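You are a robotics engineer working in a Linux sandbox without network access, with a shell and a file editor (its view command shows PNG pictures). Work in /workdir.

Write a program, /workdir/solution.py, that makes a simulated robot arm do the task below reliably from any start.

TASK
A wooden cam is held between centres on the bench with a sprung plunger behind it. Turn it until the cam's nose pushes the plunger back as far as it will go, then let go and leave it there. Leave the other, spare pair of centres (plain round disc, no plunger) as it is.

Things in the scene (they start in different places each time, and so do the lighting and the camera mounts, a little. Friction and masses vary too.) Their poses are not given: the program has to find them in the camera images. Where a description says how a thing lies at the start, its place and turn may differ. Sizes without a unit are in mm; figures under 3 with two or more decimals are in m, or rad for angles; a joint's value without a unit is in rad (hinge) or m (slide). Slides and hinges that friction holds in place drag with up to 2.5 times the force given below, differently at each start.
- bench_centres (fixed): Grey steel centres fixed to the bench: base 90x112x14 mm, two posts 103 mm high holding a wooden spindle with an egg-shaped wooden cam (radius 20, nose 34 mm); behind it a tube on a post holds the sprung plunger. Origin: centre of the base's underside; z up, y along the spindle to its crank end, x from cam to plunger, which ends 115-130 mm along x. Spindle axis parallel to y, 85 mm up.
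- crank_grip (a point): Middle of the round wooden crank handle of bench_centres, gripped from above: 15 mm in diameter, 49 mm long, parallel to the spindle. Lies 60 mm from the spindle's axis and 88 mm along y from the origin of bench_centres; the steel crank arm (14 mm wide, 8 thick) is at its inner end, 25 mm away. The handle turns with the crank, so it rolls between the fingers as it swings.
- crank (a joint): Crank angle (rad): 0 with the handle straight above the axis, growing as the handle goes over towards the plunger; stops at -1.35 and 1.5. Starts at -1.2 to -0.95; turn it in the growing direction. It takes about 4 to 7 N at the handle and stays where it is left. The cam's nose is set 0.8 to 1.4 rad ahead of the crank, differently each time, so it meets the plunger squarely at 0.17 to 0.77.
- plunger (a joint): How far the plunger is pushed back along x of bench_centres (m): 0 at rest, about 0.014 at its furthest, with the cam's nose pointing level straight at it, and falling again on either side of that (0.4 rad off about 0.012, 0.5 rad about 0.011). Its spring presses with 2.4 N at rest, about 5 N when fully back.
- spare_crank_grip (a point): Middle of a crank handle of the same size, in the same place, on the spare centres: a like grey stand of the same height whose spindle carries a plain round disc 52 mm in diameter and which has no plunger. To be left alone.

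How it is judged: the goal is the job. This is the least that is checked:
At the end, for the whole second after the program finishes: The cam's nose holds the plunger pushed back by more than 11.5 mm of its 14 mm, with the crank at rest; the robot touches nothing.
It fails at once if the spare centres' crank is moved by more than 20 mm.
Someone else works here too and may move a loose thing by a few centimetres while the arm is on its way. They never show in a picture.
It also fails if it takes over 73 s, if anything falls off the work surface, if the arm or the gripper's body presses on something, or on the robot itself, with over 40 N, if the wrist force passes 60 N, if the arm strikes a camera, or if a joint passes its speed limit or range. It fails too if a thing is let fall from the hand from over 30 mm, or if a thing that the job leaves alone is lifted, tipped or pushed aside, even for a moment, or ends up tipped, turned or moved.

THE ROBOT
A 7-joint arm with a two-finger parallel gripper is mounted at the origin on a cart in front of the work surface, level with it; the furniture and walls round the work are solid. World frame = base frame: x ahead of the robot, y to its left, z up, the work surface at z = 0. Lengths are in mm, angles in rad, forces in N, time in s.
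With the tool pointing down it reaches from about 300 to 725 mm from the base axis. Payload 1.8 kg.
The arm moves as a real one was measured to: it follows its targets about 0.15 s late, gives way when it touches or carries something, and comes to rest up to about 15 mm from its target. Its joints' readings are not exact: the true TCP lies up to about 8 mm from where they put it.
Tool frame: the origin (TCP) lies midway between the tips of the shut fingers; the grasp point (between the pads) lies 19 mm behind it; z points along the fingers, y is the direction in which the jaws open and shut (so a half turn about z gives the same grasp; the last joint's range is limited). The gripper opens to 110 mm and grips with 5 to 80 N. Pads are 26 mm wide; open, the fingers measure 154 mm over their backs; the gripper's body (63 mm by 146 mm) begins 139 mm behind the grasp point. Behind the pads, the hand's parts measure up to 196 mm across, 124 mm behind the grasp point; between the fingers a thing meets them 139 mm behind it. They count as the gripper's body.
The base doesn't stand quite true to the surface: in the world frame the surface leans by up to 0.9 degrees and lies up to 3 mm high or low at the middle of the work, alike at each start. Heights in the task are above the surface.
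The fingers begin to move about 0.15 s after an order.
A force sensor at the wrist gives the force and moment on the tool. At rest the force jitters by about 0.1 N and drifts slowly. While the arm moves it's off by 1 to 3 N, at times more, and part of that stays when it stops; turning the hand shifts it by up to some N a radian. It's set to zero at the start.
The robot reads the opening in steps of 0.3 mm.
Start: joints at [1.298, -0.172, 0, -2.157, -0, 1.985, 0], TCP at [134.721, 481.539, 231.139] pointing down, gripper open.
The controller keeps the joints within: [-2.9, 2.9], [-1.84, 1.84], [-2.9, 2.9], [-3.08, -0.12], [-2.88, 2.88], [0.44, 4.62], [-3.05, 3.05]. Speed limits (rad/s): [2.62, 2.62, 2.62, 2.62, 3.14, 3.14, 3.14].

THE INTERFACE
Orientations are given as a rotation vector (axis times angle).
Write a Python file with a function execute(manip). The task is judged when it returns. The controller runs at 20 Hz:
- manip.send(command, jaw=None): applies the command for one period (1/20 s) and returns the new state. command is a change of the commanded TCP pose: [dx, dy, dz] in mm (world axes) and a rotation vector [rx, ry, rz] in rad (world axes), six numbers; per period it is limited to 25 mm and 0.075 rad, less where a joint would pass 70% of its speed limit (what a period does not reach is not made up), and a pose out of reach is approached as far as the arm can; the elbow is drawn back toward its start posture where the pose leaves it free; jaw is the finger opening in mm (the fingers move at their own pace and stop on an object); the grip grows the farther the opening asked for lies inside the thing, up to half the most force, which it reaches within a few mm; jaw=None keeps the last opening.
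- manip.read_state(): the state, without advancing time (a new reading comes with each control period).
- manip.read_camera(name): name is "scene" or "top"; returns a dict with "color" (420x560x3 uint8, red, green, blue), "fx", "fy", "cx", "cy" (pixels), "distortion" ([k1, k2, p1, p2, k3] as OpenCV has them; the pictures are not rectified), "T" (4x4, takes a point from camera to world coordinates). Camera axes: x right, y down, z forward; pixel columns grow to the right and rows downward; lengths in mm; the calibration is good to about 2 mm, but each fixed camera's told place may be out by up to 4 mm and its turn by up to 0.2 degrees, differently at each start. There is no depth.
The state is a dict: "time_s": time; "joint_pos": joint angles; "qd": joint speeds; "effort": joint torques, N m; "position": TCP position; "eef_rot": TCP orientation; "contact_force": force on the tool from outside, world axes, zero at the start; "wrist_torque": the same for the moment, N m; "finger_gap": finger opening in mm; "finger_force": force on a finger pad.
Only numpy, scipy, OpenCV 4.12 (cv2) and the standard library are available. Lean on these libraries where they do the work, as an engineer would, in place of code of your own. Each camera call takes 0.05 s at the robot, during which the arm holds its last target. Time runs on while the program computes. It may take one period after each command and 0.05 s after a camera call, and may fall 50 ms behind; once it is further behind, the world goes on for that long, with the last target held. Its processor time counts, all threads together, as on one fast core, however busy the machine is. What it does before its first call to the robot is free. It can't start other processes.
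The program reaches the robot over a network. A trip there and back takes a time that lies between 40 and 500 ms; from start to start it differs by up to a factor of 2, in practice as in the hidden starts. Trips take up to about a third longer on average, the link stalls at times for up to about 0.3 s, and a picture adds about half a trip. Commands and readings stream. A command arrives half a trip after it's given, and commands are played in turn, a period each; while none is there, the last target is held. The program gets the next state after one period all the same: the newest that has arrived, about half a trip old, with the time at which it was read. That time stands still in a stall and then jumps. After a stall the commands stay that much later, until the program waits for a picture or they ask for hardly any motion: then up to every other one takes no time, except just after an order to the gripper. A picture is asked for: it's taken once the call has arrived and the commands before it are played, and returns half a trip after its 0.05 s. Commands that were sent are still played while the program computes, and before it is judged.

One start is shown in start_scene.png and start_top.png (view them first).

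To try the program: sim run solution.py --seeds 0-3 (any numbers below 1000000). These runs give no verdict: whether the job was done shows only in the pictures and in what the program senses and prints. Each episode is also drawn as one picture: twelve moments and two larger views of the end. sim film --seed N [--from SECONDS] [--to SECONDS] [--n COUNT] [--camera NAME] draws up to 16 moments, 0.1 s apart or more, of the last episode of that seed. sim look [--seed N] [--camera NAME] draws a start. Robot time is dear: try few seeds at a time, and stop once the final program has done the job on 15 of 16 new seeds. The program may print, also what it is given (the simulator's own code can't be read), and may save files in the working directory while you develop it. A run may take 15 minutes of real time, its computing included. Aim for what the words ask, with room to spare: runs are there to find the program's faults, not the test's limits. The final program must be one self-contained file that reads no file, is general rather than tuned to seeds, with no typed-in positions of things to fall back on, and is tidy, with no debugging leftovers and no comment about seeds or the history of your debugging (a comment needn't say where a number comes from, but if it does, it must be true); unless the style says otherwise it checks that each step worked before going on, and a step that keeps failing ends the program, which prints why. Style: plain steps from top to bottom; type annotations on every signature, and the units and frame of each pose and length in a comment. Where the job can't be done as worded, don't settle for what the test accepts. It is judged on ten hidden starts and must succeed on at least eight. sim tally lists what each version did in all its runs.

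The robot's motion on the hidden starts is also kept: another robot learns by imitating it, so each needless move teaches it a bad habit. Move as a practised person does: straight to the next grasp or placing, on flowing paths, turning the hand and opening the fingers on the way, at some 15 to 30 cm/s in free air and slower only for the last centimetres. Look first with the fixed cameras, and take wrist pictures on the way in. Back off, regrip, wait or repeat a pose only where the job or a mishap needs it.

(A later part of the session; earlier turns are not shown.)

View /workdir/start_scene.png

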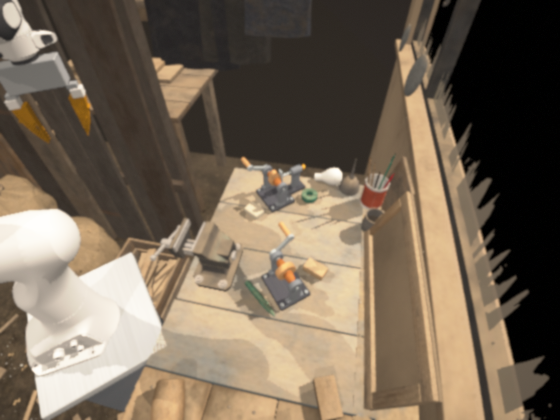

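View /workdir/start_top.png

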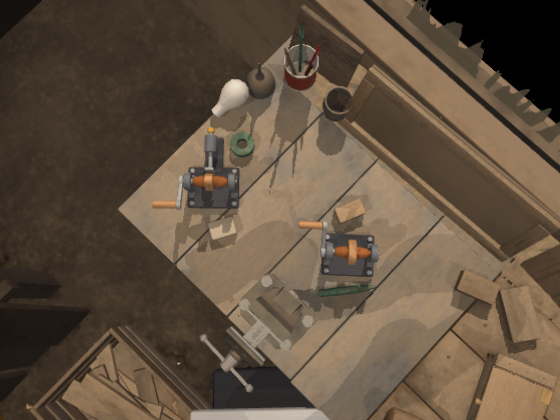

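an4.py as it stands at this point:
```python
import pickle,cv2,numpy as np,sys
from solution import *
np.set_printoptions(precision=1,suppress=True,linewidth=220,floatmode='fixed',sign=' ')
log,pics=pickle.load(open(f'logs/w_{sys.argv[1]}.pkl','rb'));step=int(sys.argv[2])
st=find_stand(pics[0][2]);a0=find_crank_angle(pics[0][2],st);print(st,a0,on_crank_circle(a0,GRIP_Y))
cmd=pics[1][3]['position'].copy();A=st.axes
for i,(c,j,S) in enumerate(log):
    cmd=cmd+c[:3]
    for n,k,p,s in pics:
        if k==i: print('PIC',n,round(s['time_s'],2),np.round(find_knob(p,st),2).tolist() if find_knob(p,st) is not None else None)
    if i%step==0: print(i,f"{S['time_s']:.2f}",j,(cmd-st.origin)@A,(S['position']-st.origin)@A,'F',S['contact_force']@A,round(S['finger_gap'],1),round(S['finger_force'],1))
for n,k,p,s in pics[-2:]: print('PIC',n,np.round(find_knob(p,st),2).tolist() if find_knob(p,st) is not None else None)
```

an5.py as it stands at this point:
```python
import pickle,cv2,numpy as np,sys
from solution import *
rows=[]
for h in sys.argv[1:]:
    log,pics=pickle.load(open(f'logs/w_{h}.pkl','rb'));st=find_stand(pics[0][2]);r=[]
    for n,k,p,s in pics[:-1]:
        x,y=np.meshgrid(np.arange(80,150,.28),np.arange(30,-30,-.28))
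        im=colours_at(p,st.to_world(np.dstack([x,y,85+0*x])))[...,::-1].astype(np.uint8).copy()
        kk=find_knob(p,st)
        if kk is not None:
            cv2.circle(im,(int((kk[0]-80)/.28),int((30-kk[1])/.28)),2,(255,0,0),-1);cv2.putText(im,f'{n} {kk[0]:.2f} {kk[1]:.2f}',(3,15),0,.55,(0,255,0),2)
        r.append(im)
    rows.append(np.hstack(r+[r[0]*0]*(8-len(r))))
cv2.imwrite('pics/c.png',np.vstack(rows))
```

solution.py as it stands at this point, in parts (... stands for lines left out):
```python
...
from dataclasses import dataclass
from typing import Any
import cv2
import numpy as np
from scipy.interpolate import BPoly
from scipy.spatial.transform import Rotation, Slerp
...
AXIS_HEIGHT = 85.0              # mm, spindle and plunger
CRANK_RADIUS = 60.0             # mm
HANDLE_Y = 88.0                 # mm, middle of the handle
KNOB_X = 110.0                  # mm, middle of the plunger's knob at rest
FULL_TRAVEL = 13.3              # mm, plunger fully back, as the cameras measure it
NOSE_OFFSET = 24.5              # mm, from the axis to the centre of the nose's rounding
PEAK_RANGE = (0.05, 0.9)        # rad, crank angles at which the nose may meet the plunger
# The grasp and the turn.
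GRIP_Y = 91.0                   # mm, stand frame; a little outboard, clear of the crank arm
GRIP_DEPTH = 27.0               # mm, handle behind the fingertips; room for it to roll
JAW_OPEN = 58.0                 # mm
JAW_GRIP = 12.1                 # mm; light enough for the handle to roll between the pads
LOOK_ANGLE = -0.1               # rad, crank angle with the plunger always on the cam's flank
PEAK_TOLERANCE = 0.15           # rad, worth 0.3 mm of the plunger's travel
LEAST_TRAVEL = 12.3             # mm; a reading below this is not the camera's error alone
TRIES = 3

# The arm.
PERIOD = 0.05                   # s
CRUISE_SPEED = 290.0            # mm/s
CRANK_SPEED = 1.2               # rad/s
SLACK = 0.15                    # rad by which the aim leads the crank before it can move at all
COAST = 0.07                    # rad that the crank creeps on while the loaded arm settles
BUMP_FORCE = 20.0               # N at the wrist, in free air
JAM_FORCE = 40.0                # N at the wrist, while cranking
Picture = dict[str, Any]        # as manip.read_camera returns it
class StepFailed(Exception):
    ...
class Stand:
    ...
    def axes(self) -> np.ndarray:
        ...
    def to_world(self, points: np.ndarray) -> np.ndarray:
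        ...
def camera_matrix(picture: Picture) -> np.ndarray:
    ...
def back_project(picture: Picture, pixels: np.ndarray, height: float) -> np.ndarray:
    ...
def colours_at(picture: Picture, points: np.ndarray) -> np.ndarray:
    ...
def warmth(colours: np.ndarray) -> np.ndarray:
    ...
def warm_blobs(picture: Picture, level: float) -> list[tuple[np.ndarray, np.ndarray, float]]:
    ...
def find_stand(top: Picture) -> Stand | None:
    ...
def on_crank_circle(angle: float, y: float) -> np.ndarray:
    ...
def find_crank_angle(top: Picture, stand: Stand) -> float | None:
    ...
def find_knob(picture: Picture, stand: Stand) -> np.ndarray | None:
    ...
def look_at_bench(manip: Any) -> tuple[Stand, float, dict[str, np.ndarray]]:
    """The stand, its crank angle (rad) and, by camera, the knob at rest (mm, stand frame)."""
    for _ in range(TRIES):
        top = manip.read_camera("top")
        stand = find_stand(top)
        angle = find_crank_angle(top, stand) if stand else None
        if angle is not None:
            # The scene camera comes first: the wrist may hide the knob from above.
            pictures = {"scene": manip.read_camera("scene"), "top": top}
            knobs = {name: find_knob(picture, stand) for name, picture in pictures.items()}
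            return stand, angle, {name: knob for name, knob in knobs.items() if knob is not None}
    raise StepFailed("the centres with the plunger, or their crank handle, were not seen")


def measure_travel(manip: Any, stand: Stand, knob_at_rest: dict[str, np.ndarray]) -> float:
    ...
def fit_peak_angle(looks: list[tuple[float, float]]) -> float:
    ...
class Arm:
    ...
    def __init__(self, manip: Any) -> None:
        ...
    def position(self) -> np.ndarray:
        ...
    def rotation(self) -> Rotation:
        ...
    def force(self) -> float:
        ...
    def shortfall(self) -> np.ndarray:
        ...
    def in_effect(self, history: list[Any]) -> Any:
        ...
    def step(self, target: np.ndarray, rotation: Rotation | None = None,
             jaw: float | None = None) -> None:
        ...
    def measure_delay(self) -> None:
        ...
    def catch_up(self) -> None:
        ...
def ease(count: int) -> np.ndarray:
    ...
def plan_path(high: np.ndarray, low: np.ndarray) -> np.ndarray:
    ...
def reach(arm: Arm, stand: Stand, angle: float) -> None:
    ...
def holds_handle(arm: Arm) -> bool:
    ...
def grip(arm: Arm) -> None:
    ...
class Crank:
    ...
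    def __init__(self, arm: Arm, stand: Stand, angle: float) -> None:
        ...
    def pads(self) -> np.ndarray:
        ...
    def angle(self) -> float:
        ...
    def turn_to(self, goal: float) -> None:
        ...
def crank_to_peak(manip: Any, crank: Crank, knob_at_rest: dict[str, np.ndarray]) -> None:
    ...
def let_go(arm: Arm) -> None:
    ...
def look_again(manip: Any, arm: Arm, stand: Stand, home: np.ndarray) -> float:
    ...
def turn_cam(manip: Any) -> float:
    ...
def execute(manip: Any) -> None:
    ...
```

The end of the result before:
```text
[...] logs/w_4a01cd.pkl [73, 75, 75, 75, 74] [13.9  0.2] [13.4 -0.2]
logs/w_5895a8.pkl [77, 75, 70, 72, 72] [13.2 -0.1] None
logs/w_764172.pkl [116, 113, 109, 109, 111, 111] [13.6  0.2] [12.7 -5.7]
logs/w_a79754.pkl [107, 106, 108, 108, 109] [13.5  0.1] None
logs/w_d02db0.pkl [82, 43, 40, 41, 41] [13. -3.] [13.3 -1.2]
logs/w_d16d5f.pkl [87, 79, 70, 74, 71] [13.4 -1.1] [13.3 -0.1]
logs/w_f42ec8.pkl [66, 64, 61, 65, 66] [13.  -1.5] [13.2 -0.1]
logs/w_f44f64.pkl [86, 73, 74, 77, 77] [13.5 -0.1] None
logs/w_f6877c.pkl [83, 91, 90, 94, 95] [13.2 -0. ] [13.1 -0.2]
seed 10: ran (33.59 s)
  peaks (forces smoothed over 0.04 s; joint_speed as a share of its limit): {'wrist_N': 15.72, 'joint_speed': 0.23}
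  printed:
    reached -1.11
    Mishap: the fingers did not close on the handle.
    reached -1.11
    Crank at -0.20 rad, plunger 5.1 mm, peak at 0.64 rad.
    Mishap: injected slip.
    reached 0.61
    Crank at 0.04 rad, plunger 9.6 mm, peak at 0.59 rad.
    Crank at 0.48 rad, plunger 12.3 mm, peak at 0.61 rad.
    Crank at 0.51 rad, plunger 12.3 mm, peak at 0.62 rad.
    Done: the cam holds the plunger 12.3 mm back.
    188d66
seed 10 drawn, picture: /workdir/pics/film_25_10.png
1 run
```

```bash
cd /workdir; sed -i 's/\[r\[0\]\*0\]\*(8-len(r))/[r[0]*0]*(9-len(r))/' an5.py; python3 an5.py 188d66 4a01cd d02db0 f42ec8; python3 an4.py 188d66 1000 | grep PIC
```

View /workdir/pics/c.png

```text
PIC top 0.21 [110.12, 0.24]
PIC scene 0.52 [115.15, 6.39]
PIC top 10.22 [110.13, 0.21]
PIC scene 16.38 [120.26, 5.71]
PIC top 21.89 [123.57, 0.33]
PIC scene 27.56 [124.74, 6.86]
PIC scene 29.37 [127.44, 7.01]
PIC scene 29.73 [127.46, 6.79]
PIC scene 31.19 [127.45, 6.82]
PIC top [123.48, 0.29]
PIC scene [127.5, 6.86]
Traceback (most recent call last):
  File "/workdir/an5.py", line 14, in <module>
    cv2.imwrite('pics/c.png',np.vstack(rows))
                             ~~~~~~~~~^^^^^^
ValueError: all the input array dimensions except for the concatenation axis must match exactly, but along dimension 1, the array at index 0 has size 2500 and the array at index 1 has size 2250
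```

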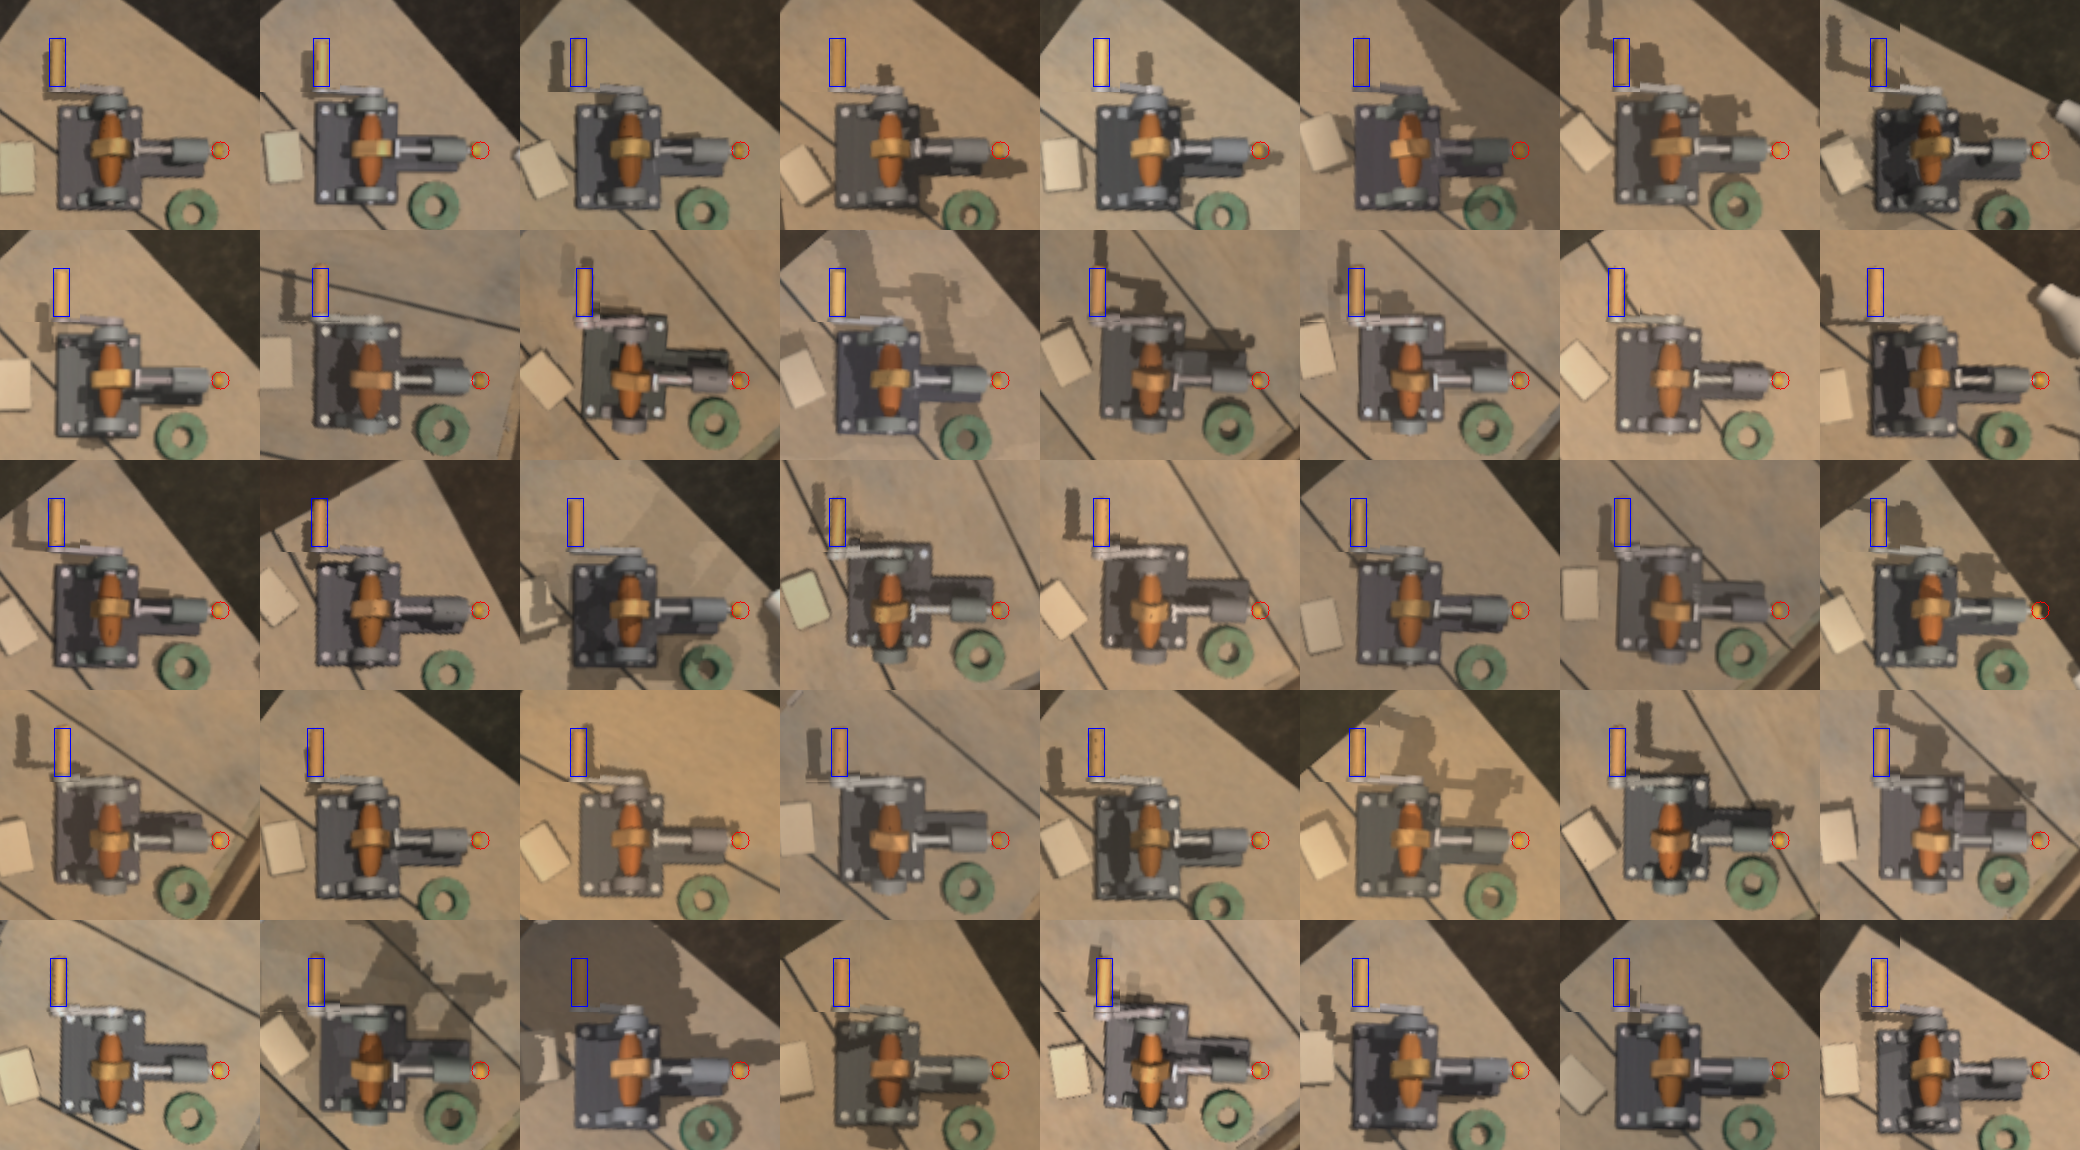

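```bash
cd /workdir; python3 - <<'E'
s=open('solution.py').read()
def rep(a,b):
    global s
    assert s.count(a)==1,a
    s=s.replace(a,b)
rep('''            # The scene camera comes first: the wrist may hide the knob from above.
            pictures = {"scene": manip.read_camera("scene"), "top": top}
            knobs = {name: find_knob(picture, stand) for name, picture in pictures.items()}
''','''            pictures = {"top": top, "scene": manip.read_camera("scene")}
            # The top camera is the sharper, but from the crank's side the wrist blocks its view.
            top_y = (top["T"][:3, 3] - stand.origin) @ stand.axes[:, 1]     # mm, stand
            order = ("top", "scene") if top_y < -30.0 else ("scene", "top")
            knobs = {name: find_knob(pictures[name], stand) for name in order}
''')
rep('''and, by camera, the knob at rest (mm, stand frame)."""''','''and the knob at rest (mm, stand) by camera, best first."""''')
rep("LEAST_TRAVEL = 12.3             # mm; a reading below this is not the camera's error alone","LEAST_TRAVEL = 12.3             # mm, least reading taken for full travel, given camera error")
open('solution.py','w').write(s)
E
awk 'length>100' solution.py; sim run solution.py --seeds 300-305 | grep -v drawn
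```

```text
seed 300: ran (11.2 s, 0.06 s of it while the program computed)
  peaks (forces smoothed over 0.04 s; joint_speed as a share of its limit): {'wrist_N': 17.39, 'joint_speed': 0.25}
  printed:
    Crank at -0.17 rad, plunger 6.5 mm, peak at 0.59 rad.
    Crank at 0.55 rad, plunger 13.5 mm, peak at 0.59 rad.
    Done: the cam holds the plunger 13.5 mm back.
seed 301: ran (10.78 s, 0.08 s of it while the program computed)
  peaks (forces smoothed over 0.04 s; joint_speed as a share of its limit): {'wrist_N': 15.1, 'joint_speed': 0.29}
  printed:
    Crank at -0.24 rad, plunger 1.3 mm, peak at 0.80 rad.
    Crank at 0.73 rad, plunger 13.5 mm, peak at 0.80 rad.
    Done: the cam holds the plunger 13.4 mm back.
seed 302: ran (11.83 s, 0.09 s of it while the program computed)
  peaks (forces smoothed over 0.04 s; joint_speed as a share of its limit): {'wrist_N': 15.88, 'joint_speed': 0.26}
  printed:
    Crank at -0.05 rad, plunger 11.4 mm, peak at 0.34 rad.
    Crank at 0.29 rad, plunger 13.4 mm, peak at 0.34 rad.
    Done: the cam holds the plunger 13.5 mm back.
seed 303: ran (10.18 s, 0.14 s of it while the program computed)
  peaks (forces smoothed over 0.04 s; joint_speed as a share of its limit): {'wrist_N': 18.94, 'joint_speed': 0.24}
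  printed:
    Crank at -0.21 rad, plunger 4.3 mm, peak at 0.68 rad.
    Crank at 0.69 rad, plunger 13.3 mm, peak at 0.68 rad.
    Done: the cam holds the plunger 13.3 mm back.
seed 304: ran (10.26 s)
  peaks (forces smoothed over 0.04 s; joint_speed as a share of its limit): {'wrist_N': 13.46, 'joint_speed': 0.31}
  printed:
    Crank at -0.20 rad, plunger 4.2 mm, peak at 0.69 rad.
    Crank at 0.61 rad, plunger 13.4 mm, peak at 0.69 rad.
    Done: the cam holds the plunger 13.4 mm back.
seed 305: ran (11.05 s)
  peaks (forces smoothed over 0.04 s; joint_speed as a share of its limit): {'wrist_N': 17.07, 'joint_speed': 0.26}
  printed:
    Crank at -0.15 rad, plunger 7.4 mm, peak at 0.55 rad.
    Crank at 0.56 rad, plunger 13.5 mm, peak at 0.55 rad.
    Done: the cam holds the plunger 13.4 mm back.
6 run
```

View /workdir/pics/film_26_301.png

```bash
cd /workdir; ls pics | grep _30; cat solution.py
```

```text
The path /workdir/pics/film_26_301.png does not exist. Please provide a valid path.
```

```text
film_31_300.png
film_31_301.png
film_31_302.png
film_31_303.png
film_31_304.png
film_31_305.png
"""Turn the cam on the bench centres until its nose holds the plunger fully back.

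The top camera finds the stand that has a plunger, and its crank handle. The hand grips the
handle from above and cranks it part of the way. How far the plunger's yellow knob has moved by
then tells where the cam's nose is; the hand cranks on to there, checks, and lets go.

Units: mm, rad, N, s. Frames: "world" is the robot's base frame; "stand" is that of the bench
centres (x from cam to plunger, y along the spindle to the crank, z up from the bench).
"""
from dataclasses import dataclass
from typing import Any

import cv2
import numpy as np
from scipy.interpolate import BPoly
from scipy.spatial.transform import Rotation, Slerp

# The centres, stand frame.
AXIS_HEIGHT = 85.0              # mm, spindle and plunger
CRANK_RADIUS = 60.0             # mm
HANDLE_Y = 88.0                 # mm, middle of the handle
KNOB_X = 110.0                  # mm, middle of the plunger's knob at rest
FULL_TRAVEL = 13.3              # mm, plunger fully back, as the cameras measure it
NOSE_OFFSET = 24.5              # mm, from the axis to the centre of the nose's rounding
PEAK_RANGE = (0.05, 0.9)        # rad, crank angles at which the nose may meet the plunger

# The grasp and the turn.
GRIP_Y = 91.0                   # mm, stand frame; a little outboard, clear of the crank arm
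GRIP_DEPTH = 27.0               # mm, handle behind the fingertips; room for it to roll
JAW_OPEN = 58.0                 # mm
JAW_GRIP = 12.1                 # mm; light enough for the handle to roll between the pads
LOOK_ANGLE = -0.1               # rad, crank angle with the plunger always on the cam's flank
PEAK_TOLERANCE = 0.15           # rad, worth 0.3 mm of the plunger's travel
LEAST_TRAVEL = 12.3             # mm, least reading taken for full travel, given camera error
TRIES = 3

# The arm.
PERIOD = 0.05                   # s
CRUISE_SPEED = 290.0            # mm/s
CRANK_SPEED = 1.2               # rad/s
SLACK = 0.15                    # rad by which the aim leads the crank before it can move at all
COAST = 0.07                    # rad that the crank creeps on while the loaded arm settles
BUMP_FORCE = 20.0               # N at the wrist, in free air
JAM_FORCE = 40.0                # N at the wrist, while cranking

Picture = dict[str, Any]        # as manip.read_camera returns it


class StepFailed(Exception):
    """A step could not be done; the message says why."""


@dataclass
class Stand:
    """Pose of the bench centres in the world frame."""
    origin: np.ndarray          # mm, world
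    yaw: float                  # rad, about world z

    @property
    def axes(self) -> np.ndarray:
        """Rotation matrix from the stand frame to the world frame."""
        return Rotation.from_euler("z", self.yaw).as_matrix()

    def to_world(self, points: np.ndarray) -> np.ndarray:
        """Points (..., 3) in mm, from the stand frame to the world frame."""
        return self.origin + points @ self.axes.T


# ---------------------------------------------------------------------------------- vision

def camera_matrix(picture: Picture) -> np.ndarray:
    """The camera's intrinsic matrix, in pixels."""
    return np.array([[picture["fx"], 0.0, picture["cx"]],
                     [0.0, picture["fy"], picture["cy"]],
                     [0.0, 0.0, 1.0]])


def back_project(picture: Picture, pixels: np.ndarray, height: float) -> np.ndarray:
    """World points (n, 3), mm, where the rays of pixels (n, 2) meet the level z = height."""
    rays = cv2.undistortPoints(pixels.astype(float), camera_matrix(picture), picture["distortion"])
    rays = cv2.convertPointsToHomogeneous(rays)[:, 0] @ picture["T"][:3, :3].T
    eye = picture["T"][:3, 3]                       # mm, world
    return eye + rays * (height - eye[2]) / rays[:, 2:]


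def colours_at(picture: Picture, points: np.ndarray) -> np.ndarray:
    """Colours (rows, cols, 3) that the picture shows at a grid of world points, mm."""
    in_camera = (points.reshape(-1, 3) - picture["T"][:3, 3]) @ picture["T"][:3, :3]
    pixels, _ = cv2.projectPoints(in_camera, np.zeros(3), np.zeros(3), camera_matrix(picture),
                                  picture["distortion"])
    pixels = pixels.reshape(*points.shape[:2], 2).astype(np.float32)
    return cv2.remap(picture["color"].astype(np.float32), pixels, None, cv2.INTER_LINEAR)


def warmth(colours: np.ndarray) -> np.ndarray:
    """Log ratio of red to blue: high on the turned wood and the knob, in light or shade."""
    return np.log((colours[..., 0] + 8.0) / (colours[..., 2] + 8.0))


def warm_blobs(picture: Picture, level: float) -> list[tuple[np.ndarray, np.ndarray, float]]:
    """Patches warmer than the bench by level, taken to lie at the spindle's height.

    Each is its centre (mm, world), the unit vector along it (world xy) and its length (mm).
    """
    warm = warmth(picture["color"])
    rows, cols = warm.shape
    bench = np.median(warm[rows // 3:2 * rows // 3, cols // 3:2 * cols // 3])
    # Closing joins the spindle's halves across the paler cam.
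    mask = cv2.morphologyEx((warm > bench + level).astype(np.uint8), cv2.MORPH_CLOSE,
                            np.ones((13, 13), np.uint8))
    count, labels, stats, _ = cv2.connectedComponentsWithStats(mask)
    blobs = []
    for label in range(1, count):
        if 10 <= stats[label, cv2.CC_STAT_AREA] <= 1000:
            points = back_project(picture, np.argwhere(labels == label)[:, ::-1], AXIS_HEIGHT)
            variances, directions = np.linalg.eigh(np.cov(points[:, :2].T))
            blobs.append((points.mean(axis=0), directions[:, 1], np.sqrt(12.0 * variances[1])))
    return blobs


def find_stand(top: Picture) -> Stand | None:
    """The stand whose spindle has a plunger's knob square behind it; the spare has none."""
    for level in (0.42, 0.34, 0.5):
        blobs = warm_blobs(top, level)
        spindles = [(centre, along) for centre, along, length in blobs if 50.0 < length < 85.0]
        knobs = [centre for centre, _, length in blobs if length < 22.0]
        for centre, along in spindles:
            for knob in knobs:
                to_knob = (knob - centre)[:2]       # mm, world
                if abs(np.linalg.norm(to_knob) - KNOB_X) < 6.0 and abs(to_knob @ along) < 12.0:
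                    return Stand(centre * [1.0, 1.0, 0.0], np.arctan2(to_knob[1], to_knob[0]))
    return None


def on_crank_circle(angle: float, y: float) -> np.ndarray:
    """Point of the handle's axis (mm, stand frame) at a crank angle (rad) and a given y (mm)."""
    return np.array([CRANK_RADIUS * np.sin(angle), y, AXIS_HEIGHT + CRANK_RADIUS * np.cos(angle)])


def find_crank_angle(top: Picture, stand: Stand) -> float | None:
    """Crank angle (rad) at which a handle-sized strip stands out best from its two sides."""
    angles = np.arange(-1.25, 1.0, 0.02)
    across = np.arange(-12.0, 12.5)                 # mm, stand x from the handle's axis
    strip = np.array([[x, y, 0.0] for x in across for y in np.linspace(-18.0, 18.0, 6)])
    points = np.array([on_crank_circle(angle, HANDLE_Y) + strip for angle in angles])  # mm, stand
    warm = warmth(colours_at(top, stand.to_world(points)))
    profiles = warm.reshape(len(angles), len(across), -1).mean(axis=2)
    handle = profiles[:, abs(across) <= 6.0].mean(axis=1)
    contrasts = handle - profiles[:, abs(across) >= 9.0].mean(axis=1)
    return float(angles[np.argmax(contrasts)]) if contrasts.max() > 0.15 else None


def find_knob(picture: Picture, stand: Stand) -> np.ndarray | None:
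    """Middle of the plunger's yellow knob as this camera places it: x, y in mm, stand frame."""
    # A level patch round the knob's whole stroke: mm, stand frame.
    x, y = np.meshgrid(KNOB_X + np.arange(-22.0, 38.0, 0.75), np.arange(-30.0, 30.0, 0.75))
    colours = colours_at(picture, stand.to_world(np.dstack([x, y, np.full_like(x, AXIS_HEIGHT)])))
    red_green, blue = colours[..., :2].min(axis=2), colours[..., 2] + 1.0
    yellow = red_green - np.median(red_green / blue) * blue
    # A top hat keeps knob-sized spots and drops larger yellowish things behind them.
    spots = cv2.morphologyEx(np.maximum(yellow, 0.0), cv2.MORPH_TOPHAT, np.ones((29, 29), np.uint8))
    peak = np.unravel_index(np.argmax(cv2.GaussianBlur(spots, (0, 0), 3.0)), spots.shape)
    if spots[peak] < 20.0:
        return None
    weights = np.maximum(spots - 0.4 * spots[peak], 0.0)
    weights *= np.hypot(x - x[peak], y - y[peak]) < 16.0
    return np.array([np.average(x, weights=weights), np.average(y, weights=weights)])


def look_at_bench(manip: Any) -> tuple[Stand, float, dict[str, np.ndarray]]:
    """The stand, its crank angle (rad) and the knob at rest (mm, stand) by camera, best first."""
    for _ in range(TRIES):
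        top = manip.read_camera("top")
        stand = find_stand(top)
        angle = find_crank_angle(top, stand) if stand else None
        if angle is not None:
            pictures = {"top": top, "scene": manip.read_camera("scene")}
            # The top camera is the sharper, but from the crank's side the wrist blocks its view.
            top_y = (top["T"][:3, 3] - stand.origin) @ stand.axes[:, 1]     # mm, stand
            order = ("top", "scene") if top_y < -30.0 else ("scene", "top")
            knobs = {name: find_knob(pictures[name], stand) for name in order}
            return stand, angle, {name: knob for name, knob in knobs.items() if knob is not None}
    raise StepFailed("the centres with the plunger, or their crank handle, were not seen")


def measure_travel(manip: Any, stand: Stand, knob_at_rest: dict[str, np.ndarray]) -> float:
    """How far the plunger is pushed back (mm), from the first camera that sees its knob."""
    for _ in range(TRIES):
        for name, rest in knob_at_rest.items():
            knob = find_knob(manip.read_camera(name), stand)
            if knob is not None:
                travel, aside = knob - rest         # mm, stand frame
                if -1.5 < travel < FULL_TRAVEL + 2.0 and abs(aside) < 7.0:
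                    return float(travel)
    raise StepFailed("no camera sees the plunger's knob")


def fit_peak_angle(looks: list[tuple[float, float]]) -> float:
    """Crank angle (rad) of full travel that best explains pairs of angle (rad) and travel (mm)."""
    angles, travels = np.array(looks).T
    peaks = np.arange(*PEAK_RANGE, 0.005)
    expected = FULL_TRAVEL - NOSE_OFFSET * (1.0 - np.cos(angles - peaks[:, None]))
    return float(peaks[np.argmin(((np.maximum(expected, 0.0) - travels) ** 2).sum(axis=1))])


# ---------------------------------------------------------------------------------- motion

class Arm:
    """Streams TCP targets, and remembers them so that late readings can be set against them."""

    def __init__(self, manip: Any) -> None:
        self.manip = manip
        self.state = manip.read_state()
        self.target = self.position             # mm, world
        self.target_rotation = self.rotation    # tool to world
        self.sent = [self.target]               # mm, world, by period
        self.delay = 8                          # periods from a command to reading its effect
        self.backlog = 0                        # periods that stalls of the link add to that

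    @property
    def position(self) -> np.ndarray:
        """The TCP as last read: mm, world."""
        return np.array(self.state["position"])

    @property
    def rotation(self) -> Rotation:
        """The tool's orientation as last read: tool to world."""
        return Rotation.from_rotvec(self.state["eef_rot"])

    @property
    def force(self) -> float:
        """Size of the outside force on the tool as last read: N."""
        return float(np.linalg.norm(self.state["contact_force"]))

    @property
    def shortfall(self) -> np.ndarray:
        """How far the TCP stays behind the target it is acting on: mm, world."""
        return self.in_effect(self.sent) - self.position

    def in_effect(self, history: list[Any]) -> Any:
        """Of a history of commands, one per period, the one that the last reading shows."""
        return history[max(len(history) - 1 - self.delay - self.backlog, 0)]

    def step(self, target: np.ndarray, rotation: Rotation | None = None,
             jaw: float | None = None) -> None:
        """Command the TCP (mm, world), its turn (tool to world) and the jaw (mm) for a period."""
        rotation = self.target_rotation if rotation is None else rotation
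        turn = (rotation * self.target_rotation.inv()).as_rotvec()
        state = self.manip.send(np.r_[target - self.target, turn], jaw)
        if state["time_s"] == self.state["time_s"]:
            self.backlog = min(self.backlog + 1, 6)
        self.state, self.target, self.target_rotation = state, target, rotation
        self.sent.append(target)

    def measure_delay(self) -> None:
        """At speed, count the periods by which the reading trails the targets."""
        trail = np.argmin(np.linalg.norm(np.array(self.sent[:-25:-1]) - self.position, axis=1))
        self.delay = int(np.clip(trail - self.backlog, 4, 14))

    def catch_up(self) -> None:
        """To be called after a picture, by when every command has been played."""
        self.state = self.manip.read_state()
        self.sent, self.backlog = [self.target], 0


def ease(count: int) -> np.ndarray:
    """Shares of a move, one per period, that start and end at rest."""
    return 0.5 - 0.5 * np.cos(np.pi * np.arange(1, count + 1) / count)


def plan_path(high: np.ndarray, low: np.ndarray) -> np.ndarray:
    """TCP points (mm, world), one per period: level from high, then curving down to low."""
    above = np.array([low[0], low[1], high[2]])                                      # mm, world
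    controls = np.array([high, (high + above) / 2.0, above, above, low])
    curve = BPoly(controls[:, None], [0.0, 1.0])(np.linspace(0.0, 1.0, 500))
    done = np.r_[0.0, np.cumsum(np.linalg.norm(np.diff(curve, axis=0), axis=1))]     # mm
    left = done[-1] - done                                                           # mm
    setting_off = np.sqrt(100.0 + 1200.0 * done)                                     # mm/s
    landing = np.sqrt(150.0 + 250.0 * left + (1.2 * left) ** 2)                      # mm/s
    speed = np.minimum(np.minimum(setting_off, landing), CRUISE_SPEED)               # mm/s
    times = np.r_[0.0, np.cumsum(2.0 * np.diff(done) / (speed[1:] + speed[:-1]))]    # s
    ticks = np.arange(PERIOD, times[-1] + PERIOD, PERIOD)
    return np.column_stack([np.interp(ticks, times, column) for column in curve.T])


def reach(arm: Arm, stand: Stand, angle: float) -> None:
    """Bring the open fingers round the handle, which stands at a crank angle (rad)."""
    goal = stand.to_world(on_crank_circle(angle, GRIP_Y)) - [0.0, 0.0, GRIP_DEPTH]   # mm, world
    # Tool down, jaws across the handle: of the two such grasps, the one with less to turn.
    grasps = [Rotation.from_euler("xz", [np.pi, stand.yaw + side * np.pi / 2]) for side in (1, -1)]
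    grasp = min(grasps, key=lambda rotation: (rotation * arm.rotation.inv()).magnitude())
    turning = Slerp([0.0, 1.0], Rotation.concatenate([arm.target_rotation, grasp]))
    path = plan_path(arm.target, goal)                                               # mm, world
    shares = ease(3 * len(path) // 4)

    lead = np.zeros(3)                                                               # mm, world
    for count in range(len(path) + 60):
        point = path[min(count, len(path) - 1)]
        if np.linalg.norm(point - goal) > 120.0:
            arm.measure_delay()
        else:
            # The arm stops short of its targets, so aim beyond them by as much.
            lead += 0.13 * (np.clip(arm.shortfall, -30.0, 30.0) - lead)
        arm.step(point + lead, turning(shares[min(count, len(shares) - 1)]), JAW_OPEN)
        if arm.force > BUMP_FORCE:
            raise StepFailed("the hand bumped into something on its way to the handle")
        miss = (arm.target - arm.shortfall - goal) @ stand.axes                      # mm, stand
        arriving = np.all(abs(miss) < 4.0) and np.linalg.norm(arm.position - goal) < 20.0
        if count >= len(path) - 1 and arriving:
            return
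    raise StepFailed("the hand did not arrive at the handle")


def holds_handle(arm: Arm) -> bool:
    """Whether the fingers press on something of the handle's thickness."""
    return arm.state["finger_gap"] < 16.0 and arm.state["finger_force"] > 3.0


def grip(arm: Arm) -> None:
    """Close the fingers on the handle."""
    for _ in range(40):
        arm.step(arm.target, jaw=JAW_GRIP)
        if holds_handle(arm):
            return
    raise StepFailed("the fingers did not close on the handle")


class Crank:
    """The crank while the hand holds it; the place of the pads gives its angle."""

    def __init__(self, arm: Arm, stand: Stand, angle: float) -> None:
        """Start from the crank angle (rad) at which the handle has just been gripped."""
        self.arm, self.stand = arm, stand
        handle = stand.to_world(on_crank_circle(angle, GRIP_Y))     # mm, world
        self.pad_offset = self.pads() - handle                      # mm, world
        self.target_offset = arm.target - handle                    # mm, world
        self.asked = angle      # rad, where the soft arm is aimed: ahead of the crank
        self.course = angle     # rad, where on the circle its pull is tangent

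    def pads(self) -> np.ndarray:
        """The point between the pads that took the handle: mm, world."""
        return self.arm.position - self.arm.rotation.apply([0.0, 0.0, GRIP_DEPTH])

    def angle(self) -> float:
        """Crank angle (rad) from the handle's x alone, since it rolls up and down the pads."""
        x = (self.pads() - self.pad_offset - self.stand.origin) @ self.stand.axes[:, 0]
        return float(np.arcsin(np.clip(x / CRANK_RADIUS, -0.98, 0.98)))

    def turn_to(self, goal: float) -> None:
        """Crank to an angle (rad), pulling along the tangent as far ahead as the drag needs."""
        sense = np.sign(goal - self.angle())
        # The arm gives way most at the top of the circle: the crank falls behind its aim on
        # the way up, and gains on it on the way down.
        follow = 1.4 if sense * goal > 0.0 else 0.8
        history, speed = [self.asked], 0.0                          # rad by period, rad/s
        for _ in range(160):
            angle = self.angle()
            taut = sense * (self.asked - angle) - SLACK             # rad of lead beyond the slack
            under_way = sense * (self.asked - self.arm.in_effect(history))
            pending = follow * min(under_way, max(taut, 0.0))       # rad still to show in readings
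            left = sense * (goal - angle) - pending - COAST         # rad still to ask for
            if left < 0.04 and pending < 0.17:
                return
            speed = min(speed + 9.0 * PERIOD, CRANK_SPEED, 4.5 * (max(left, 0.0) + max(-taut, 0.0)))
            self.asked += sense * speed * PERIOD
            self.course += 0.3 * (angle + sense * pending - self.course)
            history.append(self.asked)
            tangent = np.array([np.cos(self.course), 0.0, -np.sin(self.course)])
            lead = CRANK_RADIUS * (self.asked - self.course) * tangent              # mm, stand
            aim = self.stand.to_world(on_crank_circle(self.course, GRIP_Y) + lead)  # mm, world
            self.arm.step(aim + self.target_offset)
            if not holds_handle(self.arm):
                raise StepFailed("the handle slipped out of the fingers")
            if self.arm.force > JAM_FORCE:
                break
        raise StepFailed("the crank would not turn")


def crank_to_peak(manip: Any, crank: Crank, knob_at_rest: dict[str, np.ndarray]) -> None:
    """Crank onto the cam's flank, see where the nose must be, and crank on until it is there."""
    goal, looks = LOOK_ANGLE, []
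    for _ in range(1 + TRIES):
        crank.turn_to(goal)
        travel = measure_travel(manip, crank.stand, knob_at_rest)
        crank.arm.catch_up()
        looks.append((crank.angle(), travel))
        goal = fit_peak_angle(looks)
        print(f"Crank at {crank.angle():.2f} rad, plunger {travel:.1f} mm, peak at {goal:.2f} rad.")
        if abs(goal - crank.angle()) < PEAK_TOLERANCE and travel > LEAST_TRAVEL:
            return
    raise StepFailed("the plunger's furthest point was not found")


def let_go(arm: Arm) -> None:
    """Take the load off the handle, open the fingers and rise clear of it."""
    loaded, relaxed = arm.target, arm.position                      # mm, world
    for share in ease(6):
        arm.step(loaded + share * (relaxed - loaded), jaw=JAW_OPEN if share > 0.4 else None)
    for _ in range(40):
        if arm.state["finger_gap"] > 16.0:
            for share in ease(13):
                arm.step(relaxed + [0.0, 0.0, 75.0 * share])
            return
        arm.step(relaxed)
    raise StepFailed("the fingers did not open")


def look_again(manip: Any, arm: Arm, stand: Stand, home: np.ndarray) -> float:
    """After a mishap, draw back to home (mm, world) and return the crank's angle (rad)."""
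    for point in plan_path(home, arm.target)[::-1]:
        arm.step(point)
    angle = find_crank_angle(manip.read_camera("top"), stand)
    arm.catch_up()
    if angle is None:
        raise StepFailed("the crank handle was not seen again")
    return angle


# ---------------------------------------------------------------------------------- the job

def turn_cam(manip: Any) -> float:
    """Do the job and return the plunger's final travel (mm)."""
    # 1. Find the stand, its handle and its plunger with the fixed cameras.
    stand, angle, knob_at_rest = look_at_bench(manip)
    arm = Arm(manip)
    home = arm.position                                             # mm, world

    for attempt in range(TRIES):
        if attempt > 0:
            angle = look_again(manip, arm, stand, home)
        try:
            # 2. Take the handle from above.
            reach(arm, stand, angle)
            grip(arm)
            # 3. Crank until the plunger is at its furthest.
            crank_to_peak(manip, Crank(arm, stand, angle), knob_at_rest)
        except StepFailed as mishap:
            print(f"Mishap: {mishap}.")
            let_go(arm)
            continue

        # 4. Let go, and see that the plunger stays there.
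        let_go(arm)
        travel = measure_travel(manip, stand, knob_at_rest)
        if travel > LEAST_TRAVEL:
            return travel
        print(f"Mishap: once let go, the plunger is only {travel:.1f} mm back.")
    raise StepFailed(f"{TRIES} tries went wrong")


def execute(manip: Any) -> None:
    """Do the job and print how it ended."""
    try:
        print(f"Done: the cam holds the plunger {turn_cam(manip):.1f} mm back.")
    except StepFailed as reason:
        print(f"Stopped: {reason}.")
```

```bash
cd /workdir; sim run solution.py --seeds 306-315 | grep -v -E "drawn|printed"; sim tally | tail -4
```

View /workdir/pics/film_31_301.png

```text
seed 306: ran (11.12 s)
  peaks (forces smoothed over 0.04 s; joint_speed as a share of its limit): {'wrist_N': 20.15, 'joint_speed': 0.28}
    Crank at -0.14 rad, plunger 9.8 mm, peak at 0.40 rad.
    Crank at 0.39 rad, plunger 13.7 mm, peak at 0.40 rad.
    Done: the cam holds the plunger 13.6 mm back.
seed 307: ran (9.37 s)
  peaks (forces smoothed over 0.04 s; joint_speed as a share of its limit): {'wrist_N': 17.07, 'joint_speed': 0.29}
    Crank at -0.17 rad, plunger 11.1 mm, peak at 0.25 rad.
    Crank at 0.22 rad, plunger 13.3 mm, peak at 0.25 rad.
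    Done: the cam holds the plunger 13.3 mm back.
seed 308: ran (11.05 s)
  peaks (forces smoothed over 0.04 s; joint_speed as a share of its limit): {'wrist_N': 17.59, 'joint_speed': 0.26}
    Crank at -0.13 rad, plunger 8.7 mm, peak at 0.49 rad.
    Crank at 0.51 rad, plunger 13.1 mm, peak at 0.49 rad.
    Done: the cam holds the plunger 12.7 mm back.
seed 309: ran (10.32 s)
  peaks (forces smoothed over 0.04 s; joint_speed as a share of its limit): {'wrist_N': 17.92, 'joint_speed': 0.26}
    Crank at -0.14 rad, plunger 10.9 mm, peak at 0.31 rad.
    Crank at 0.29 rad, plunger 13.4 mm, peak at 0.31 rad.
    Done: the cam holds the plunger 13.3 mm back.
seed 310: ran (11.12 s)
  peaks (forces smoothed over 0.04 s; joint_speed as a share of its limit): {'wrist_N': 17.36, 'joint_speed': 0.22}
    Crank at -0.15 rad, plunger 8.7 mm, peak at 0.47 rad.
    Crank at 0.52 rad, plunger 13.5 mm, peak at 0.47 rad.
    Done: the cam holds the plunger 13.3 mm back.
seed 311: ran (9.94 s)
  peaks (forces smoothed over 0.04 s; joint_speed as a share of its limit): {'wrist_N': 13.51, 'joint_speed': 0.27}
    Crank at -0.18 rad, plunger 4.4 mm, peak at 0.69 rad.
    Crank at 0.59 rad, plunger 13.4 mm, peak at 0.69 rad.
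    Done: the cam holds the plunger 13.4 mm back.
seed 312: ran (11.48 s)
  peaks (forces smoothed over 0.04 s; joint_speed as a share of its limit): {'wrist_N': 18.26, 'joint_speed': 0.2}
    Crank at -0.25 rad, plunger 2.8 mm, peak at 0.71 rad.
    Crank at 0.72 rad, plunger 13.6 mm, peak at 0.71 rad.
    Done: the cam holds the plunger 13.6 mm back.
seed 313: ran (9.47 s)
  peaks (forces smoothed over 0.04 s; joint_speed as a share of its limit): {'wrist_N': 12.87, 'joint_speed': 0.23}
    Crank at -0.19 rad, plunger 7.4 mm, peak at 0.52 rad.
    Crank at 0.49 rad, plunger 13.5 mm, peak at 0.52 rad.
    Done: the cam holds the plunger 13.5 mm back.
seed 314: ran (11.19 s)
  peaks (forces smoothed over 0.04 s; joint_speed as a share of its limit): {'wrist_N': 15.17, 'joint_speed': 0.29}
    Crank at -0.11 rad, plunger 8.8 mm, peak at 0.50 rad.
    Crank at 0.47 rad, plunger 13.7 mm, peak at 0.50 rad.
    Done: the cam holds the plunger 13.5 mm back.
seed 315: ran (10.36 s)
  peaks (forces smoothed over 0.04 s; joint_speed as a share of its limit): {'wrist_N': 15.23, 'joint_speed': 0.27}
    Crank at -0.19 rad, plunger 10.6 mm, peak at 0.28 rad.
    Crank at 0.23 rad, plunger 13.4 mm, peak at 0.28 rad.
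    Done: the cam holds the plunger 13.5 mm back.
10 run
version 6, dev.py: 4 runs, on seeds 5-8; peak wrist force 20 N, highest fall 0 mm, largest shift of a thing to be left alone 0 mm
version 7, dev.py: 4 runs, on seeds 0-3; peak wrist force 19 N, highest fall 0 mm, largest shift of a thing to be left alone 0 mm
version 8, dev.py: 1 runs, on seeds 10; peak wrist force 16 N, highest fall 0 mm, largest shift of a thing to be left alone 0 mm
version 9, solution.py as it stands: 16 runs, on seeds 300-315; peak wrist force 20 N, highest fall 0 mm, largest shift of a thing to be left alone 0 mm
```

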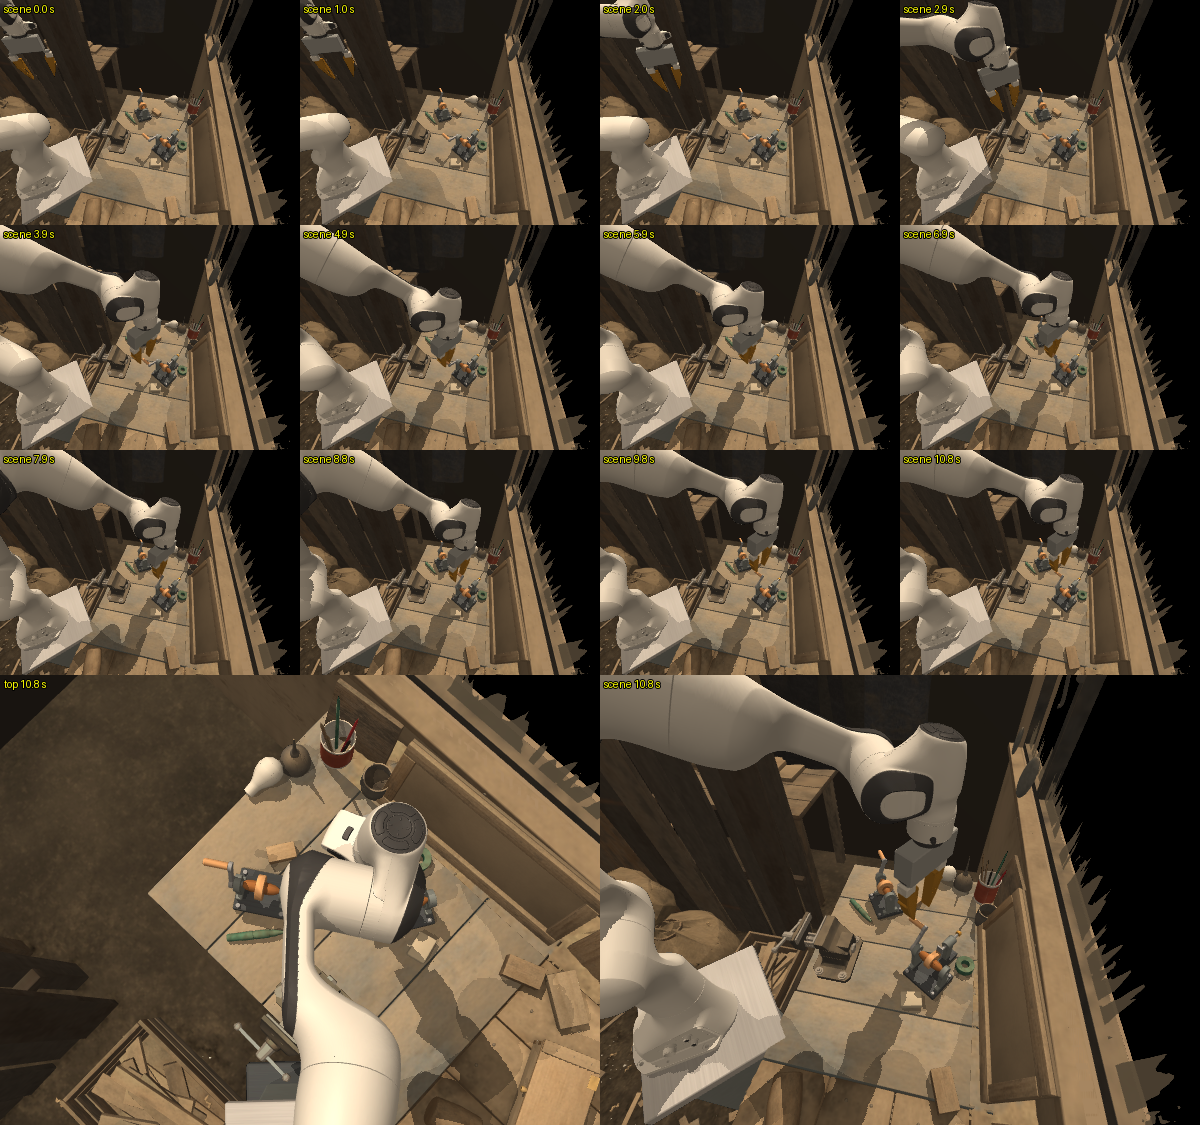

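```bash
cd /workdir; sim film --seed 308 --from 7.6 --to 10.6 --n 6 --camera scene; sim film --seed 308 --from 7.6 --to 10.6 --n 6 --camera top; ls -t pics | head -4; ls pics | grep _308
```

```text
picture: /workdir/pics/part_0_308.png
picture: /workdir/pics/part_1_308.png
part_1_308.png
part_0_308.png
film_41_315.png
film_41_314.png
film_41_308.png
part_0_308.png
part_1_308.png
```

View /workdir/pics/part_0_308.png

View /workdir/pics/film_41_308.png

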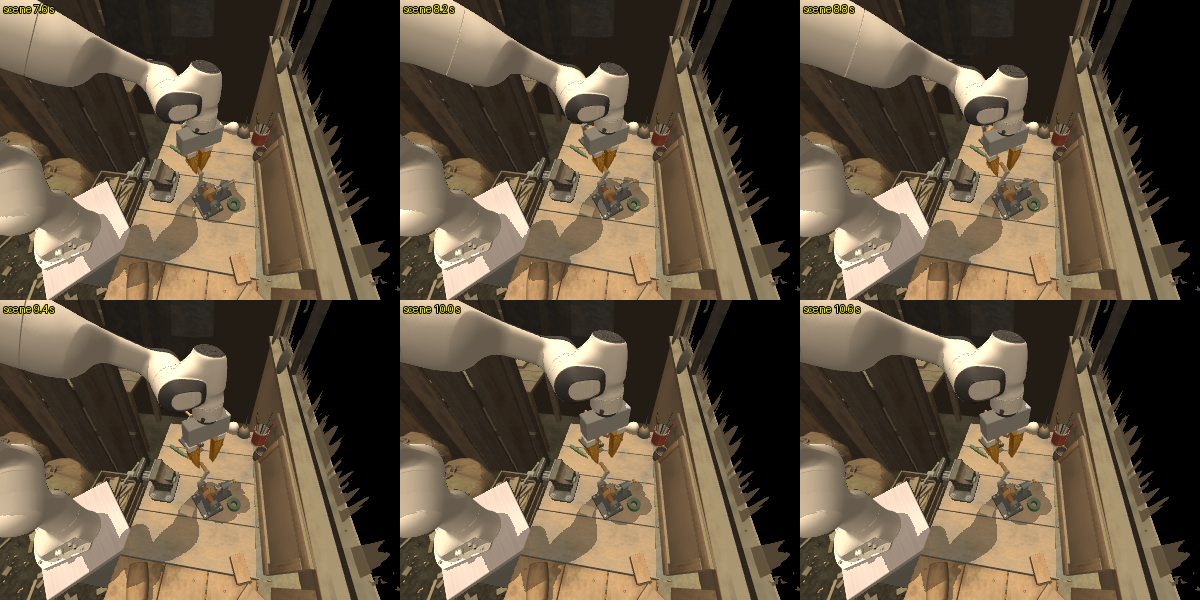

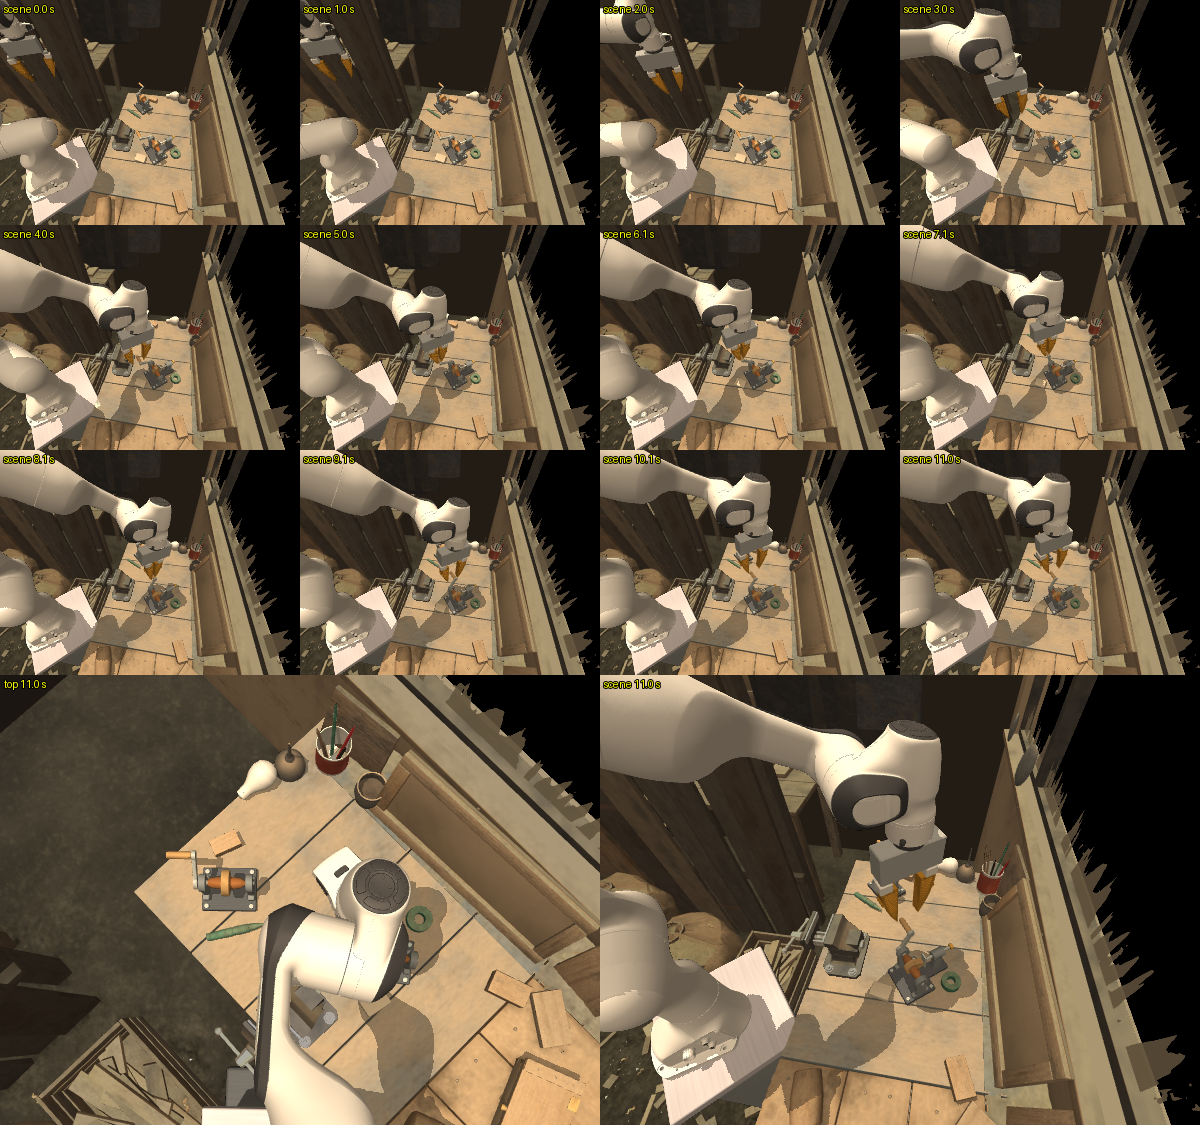

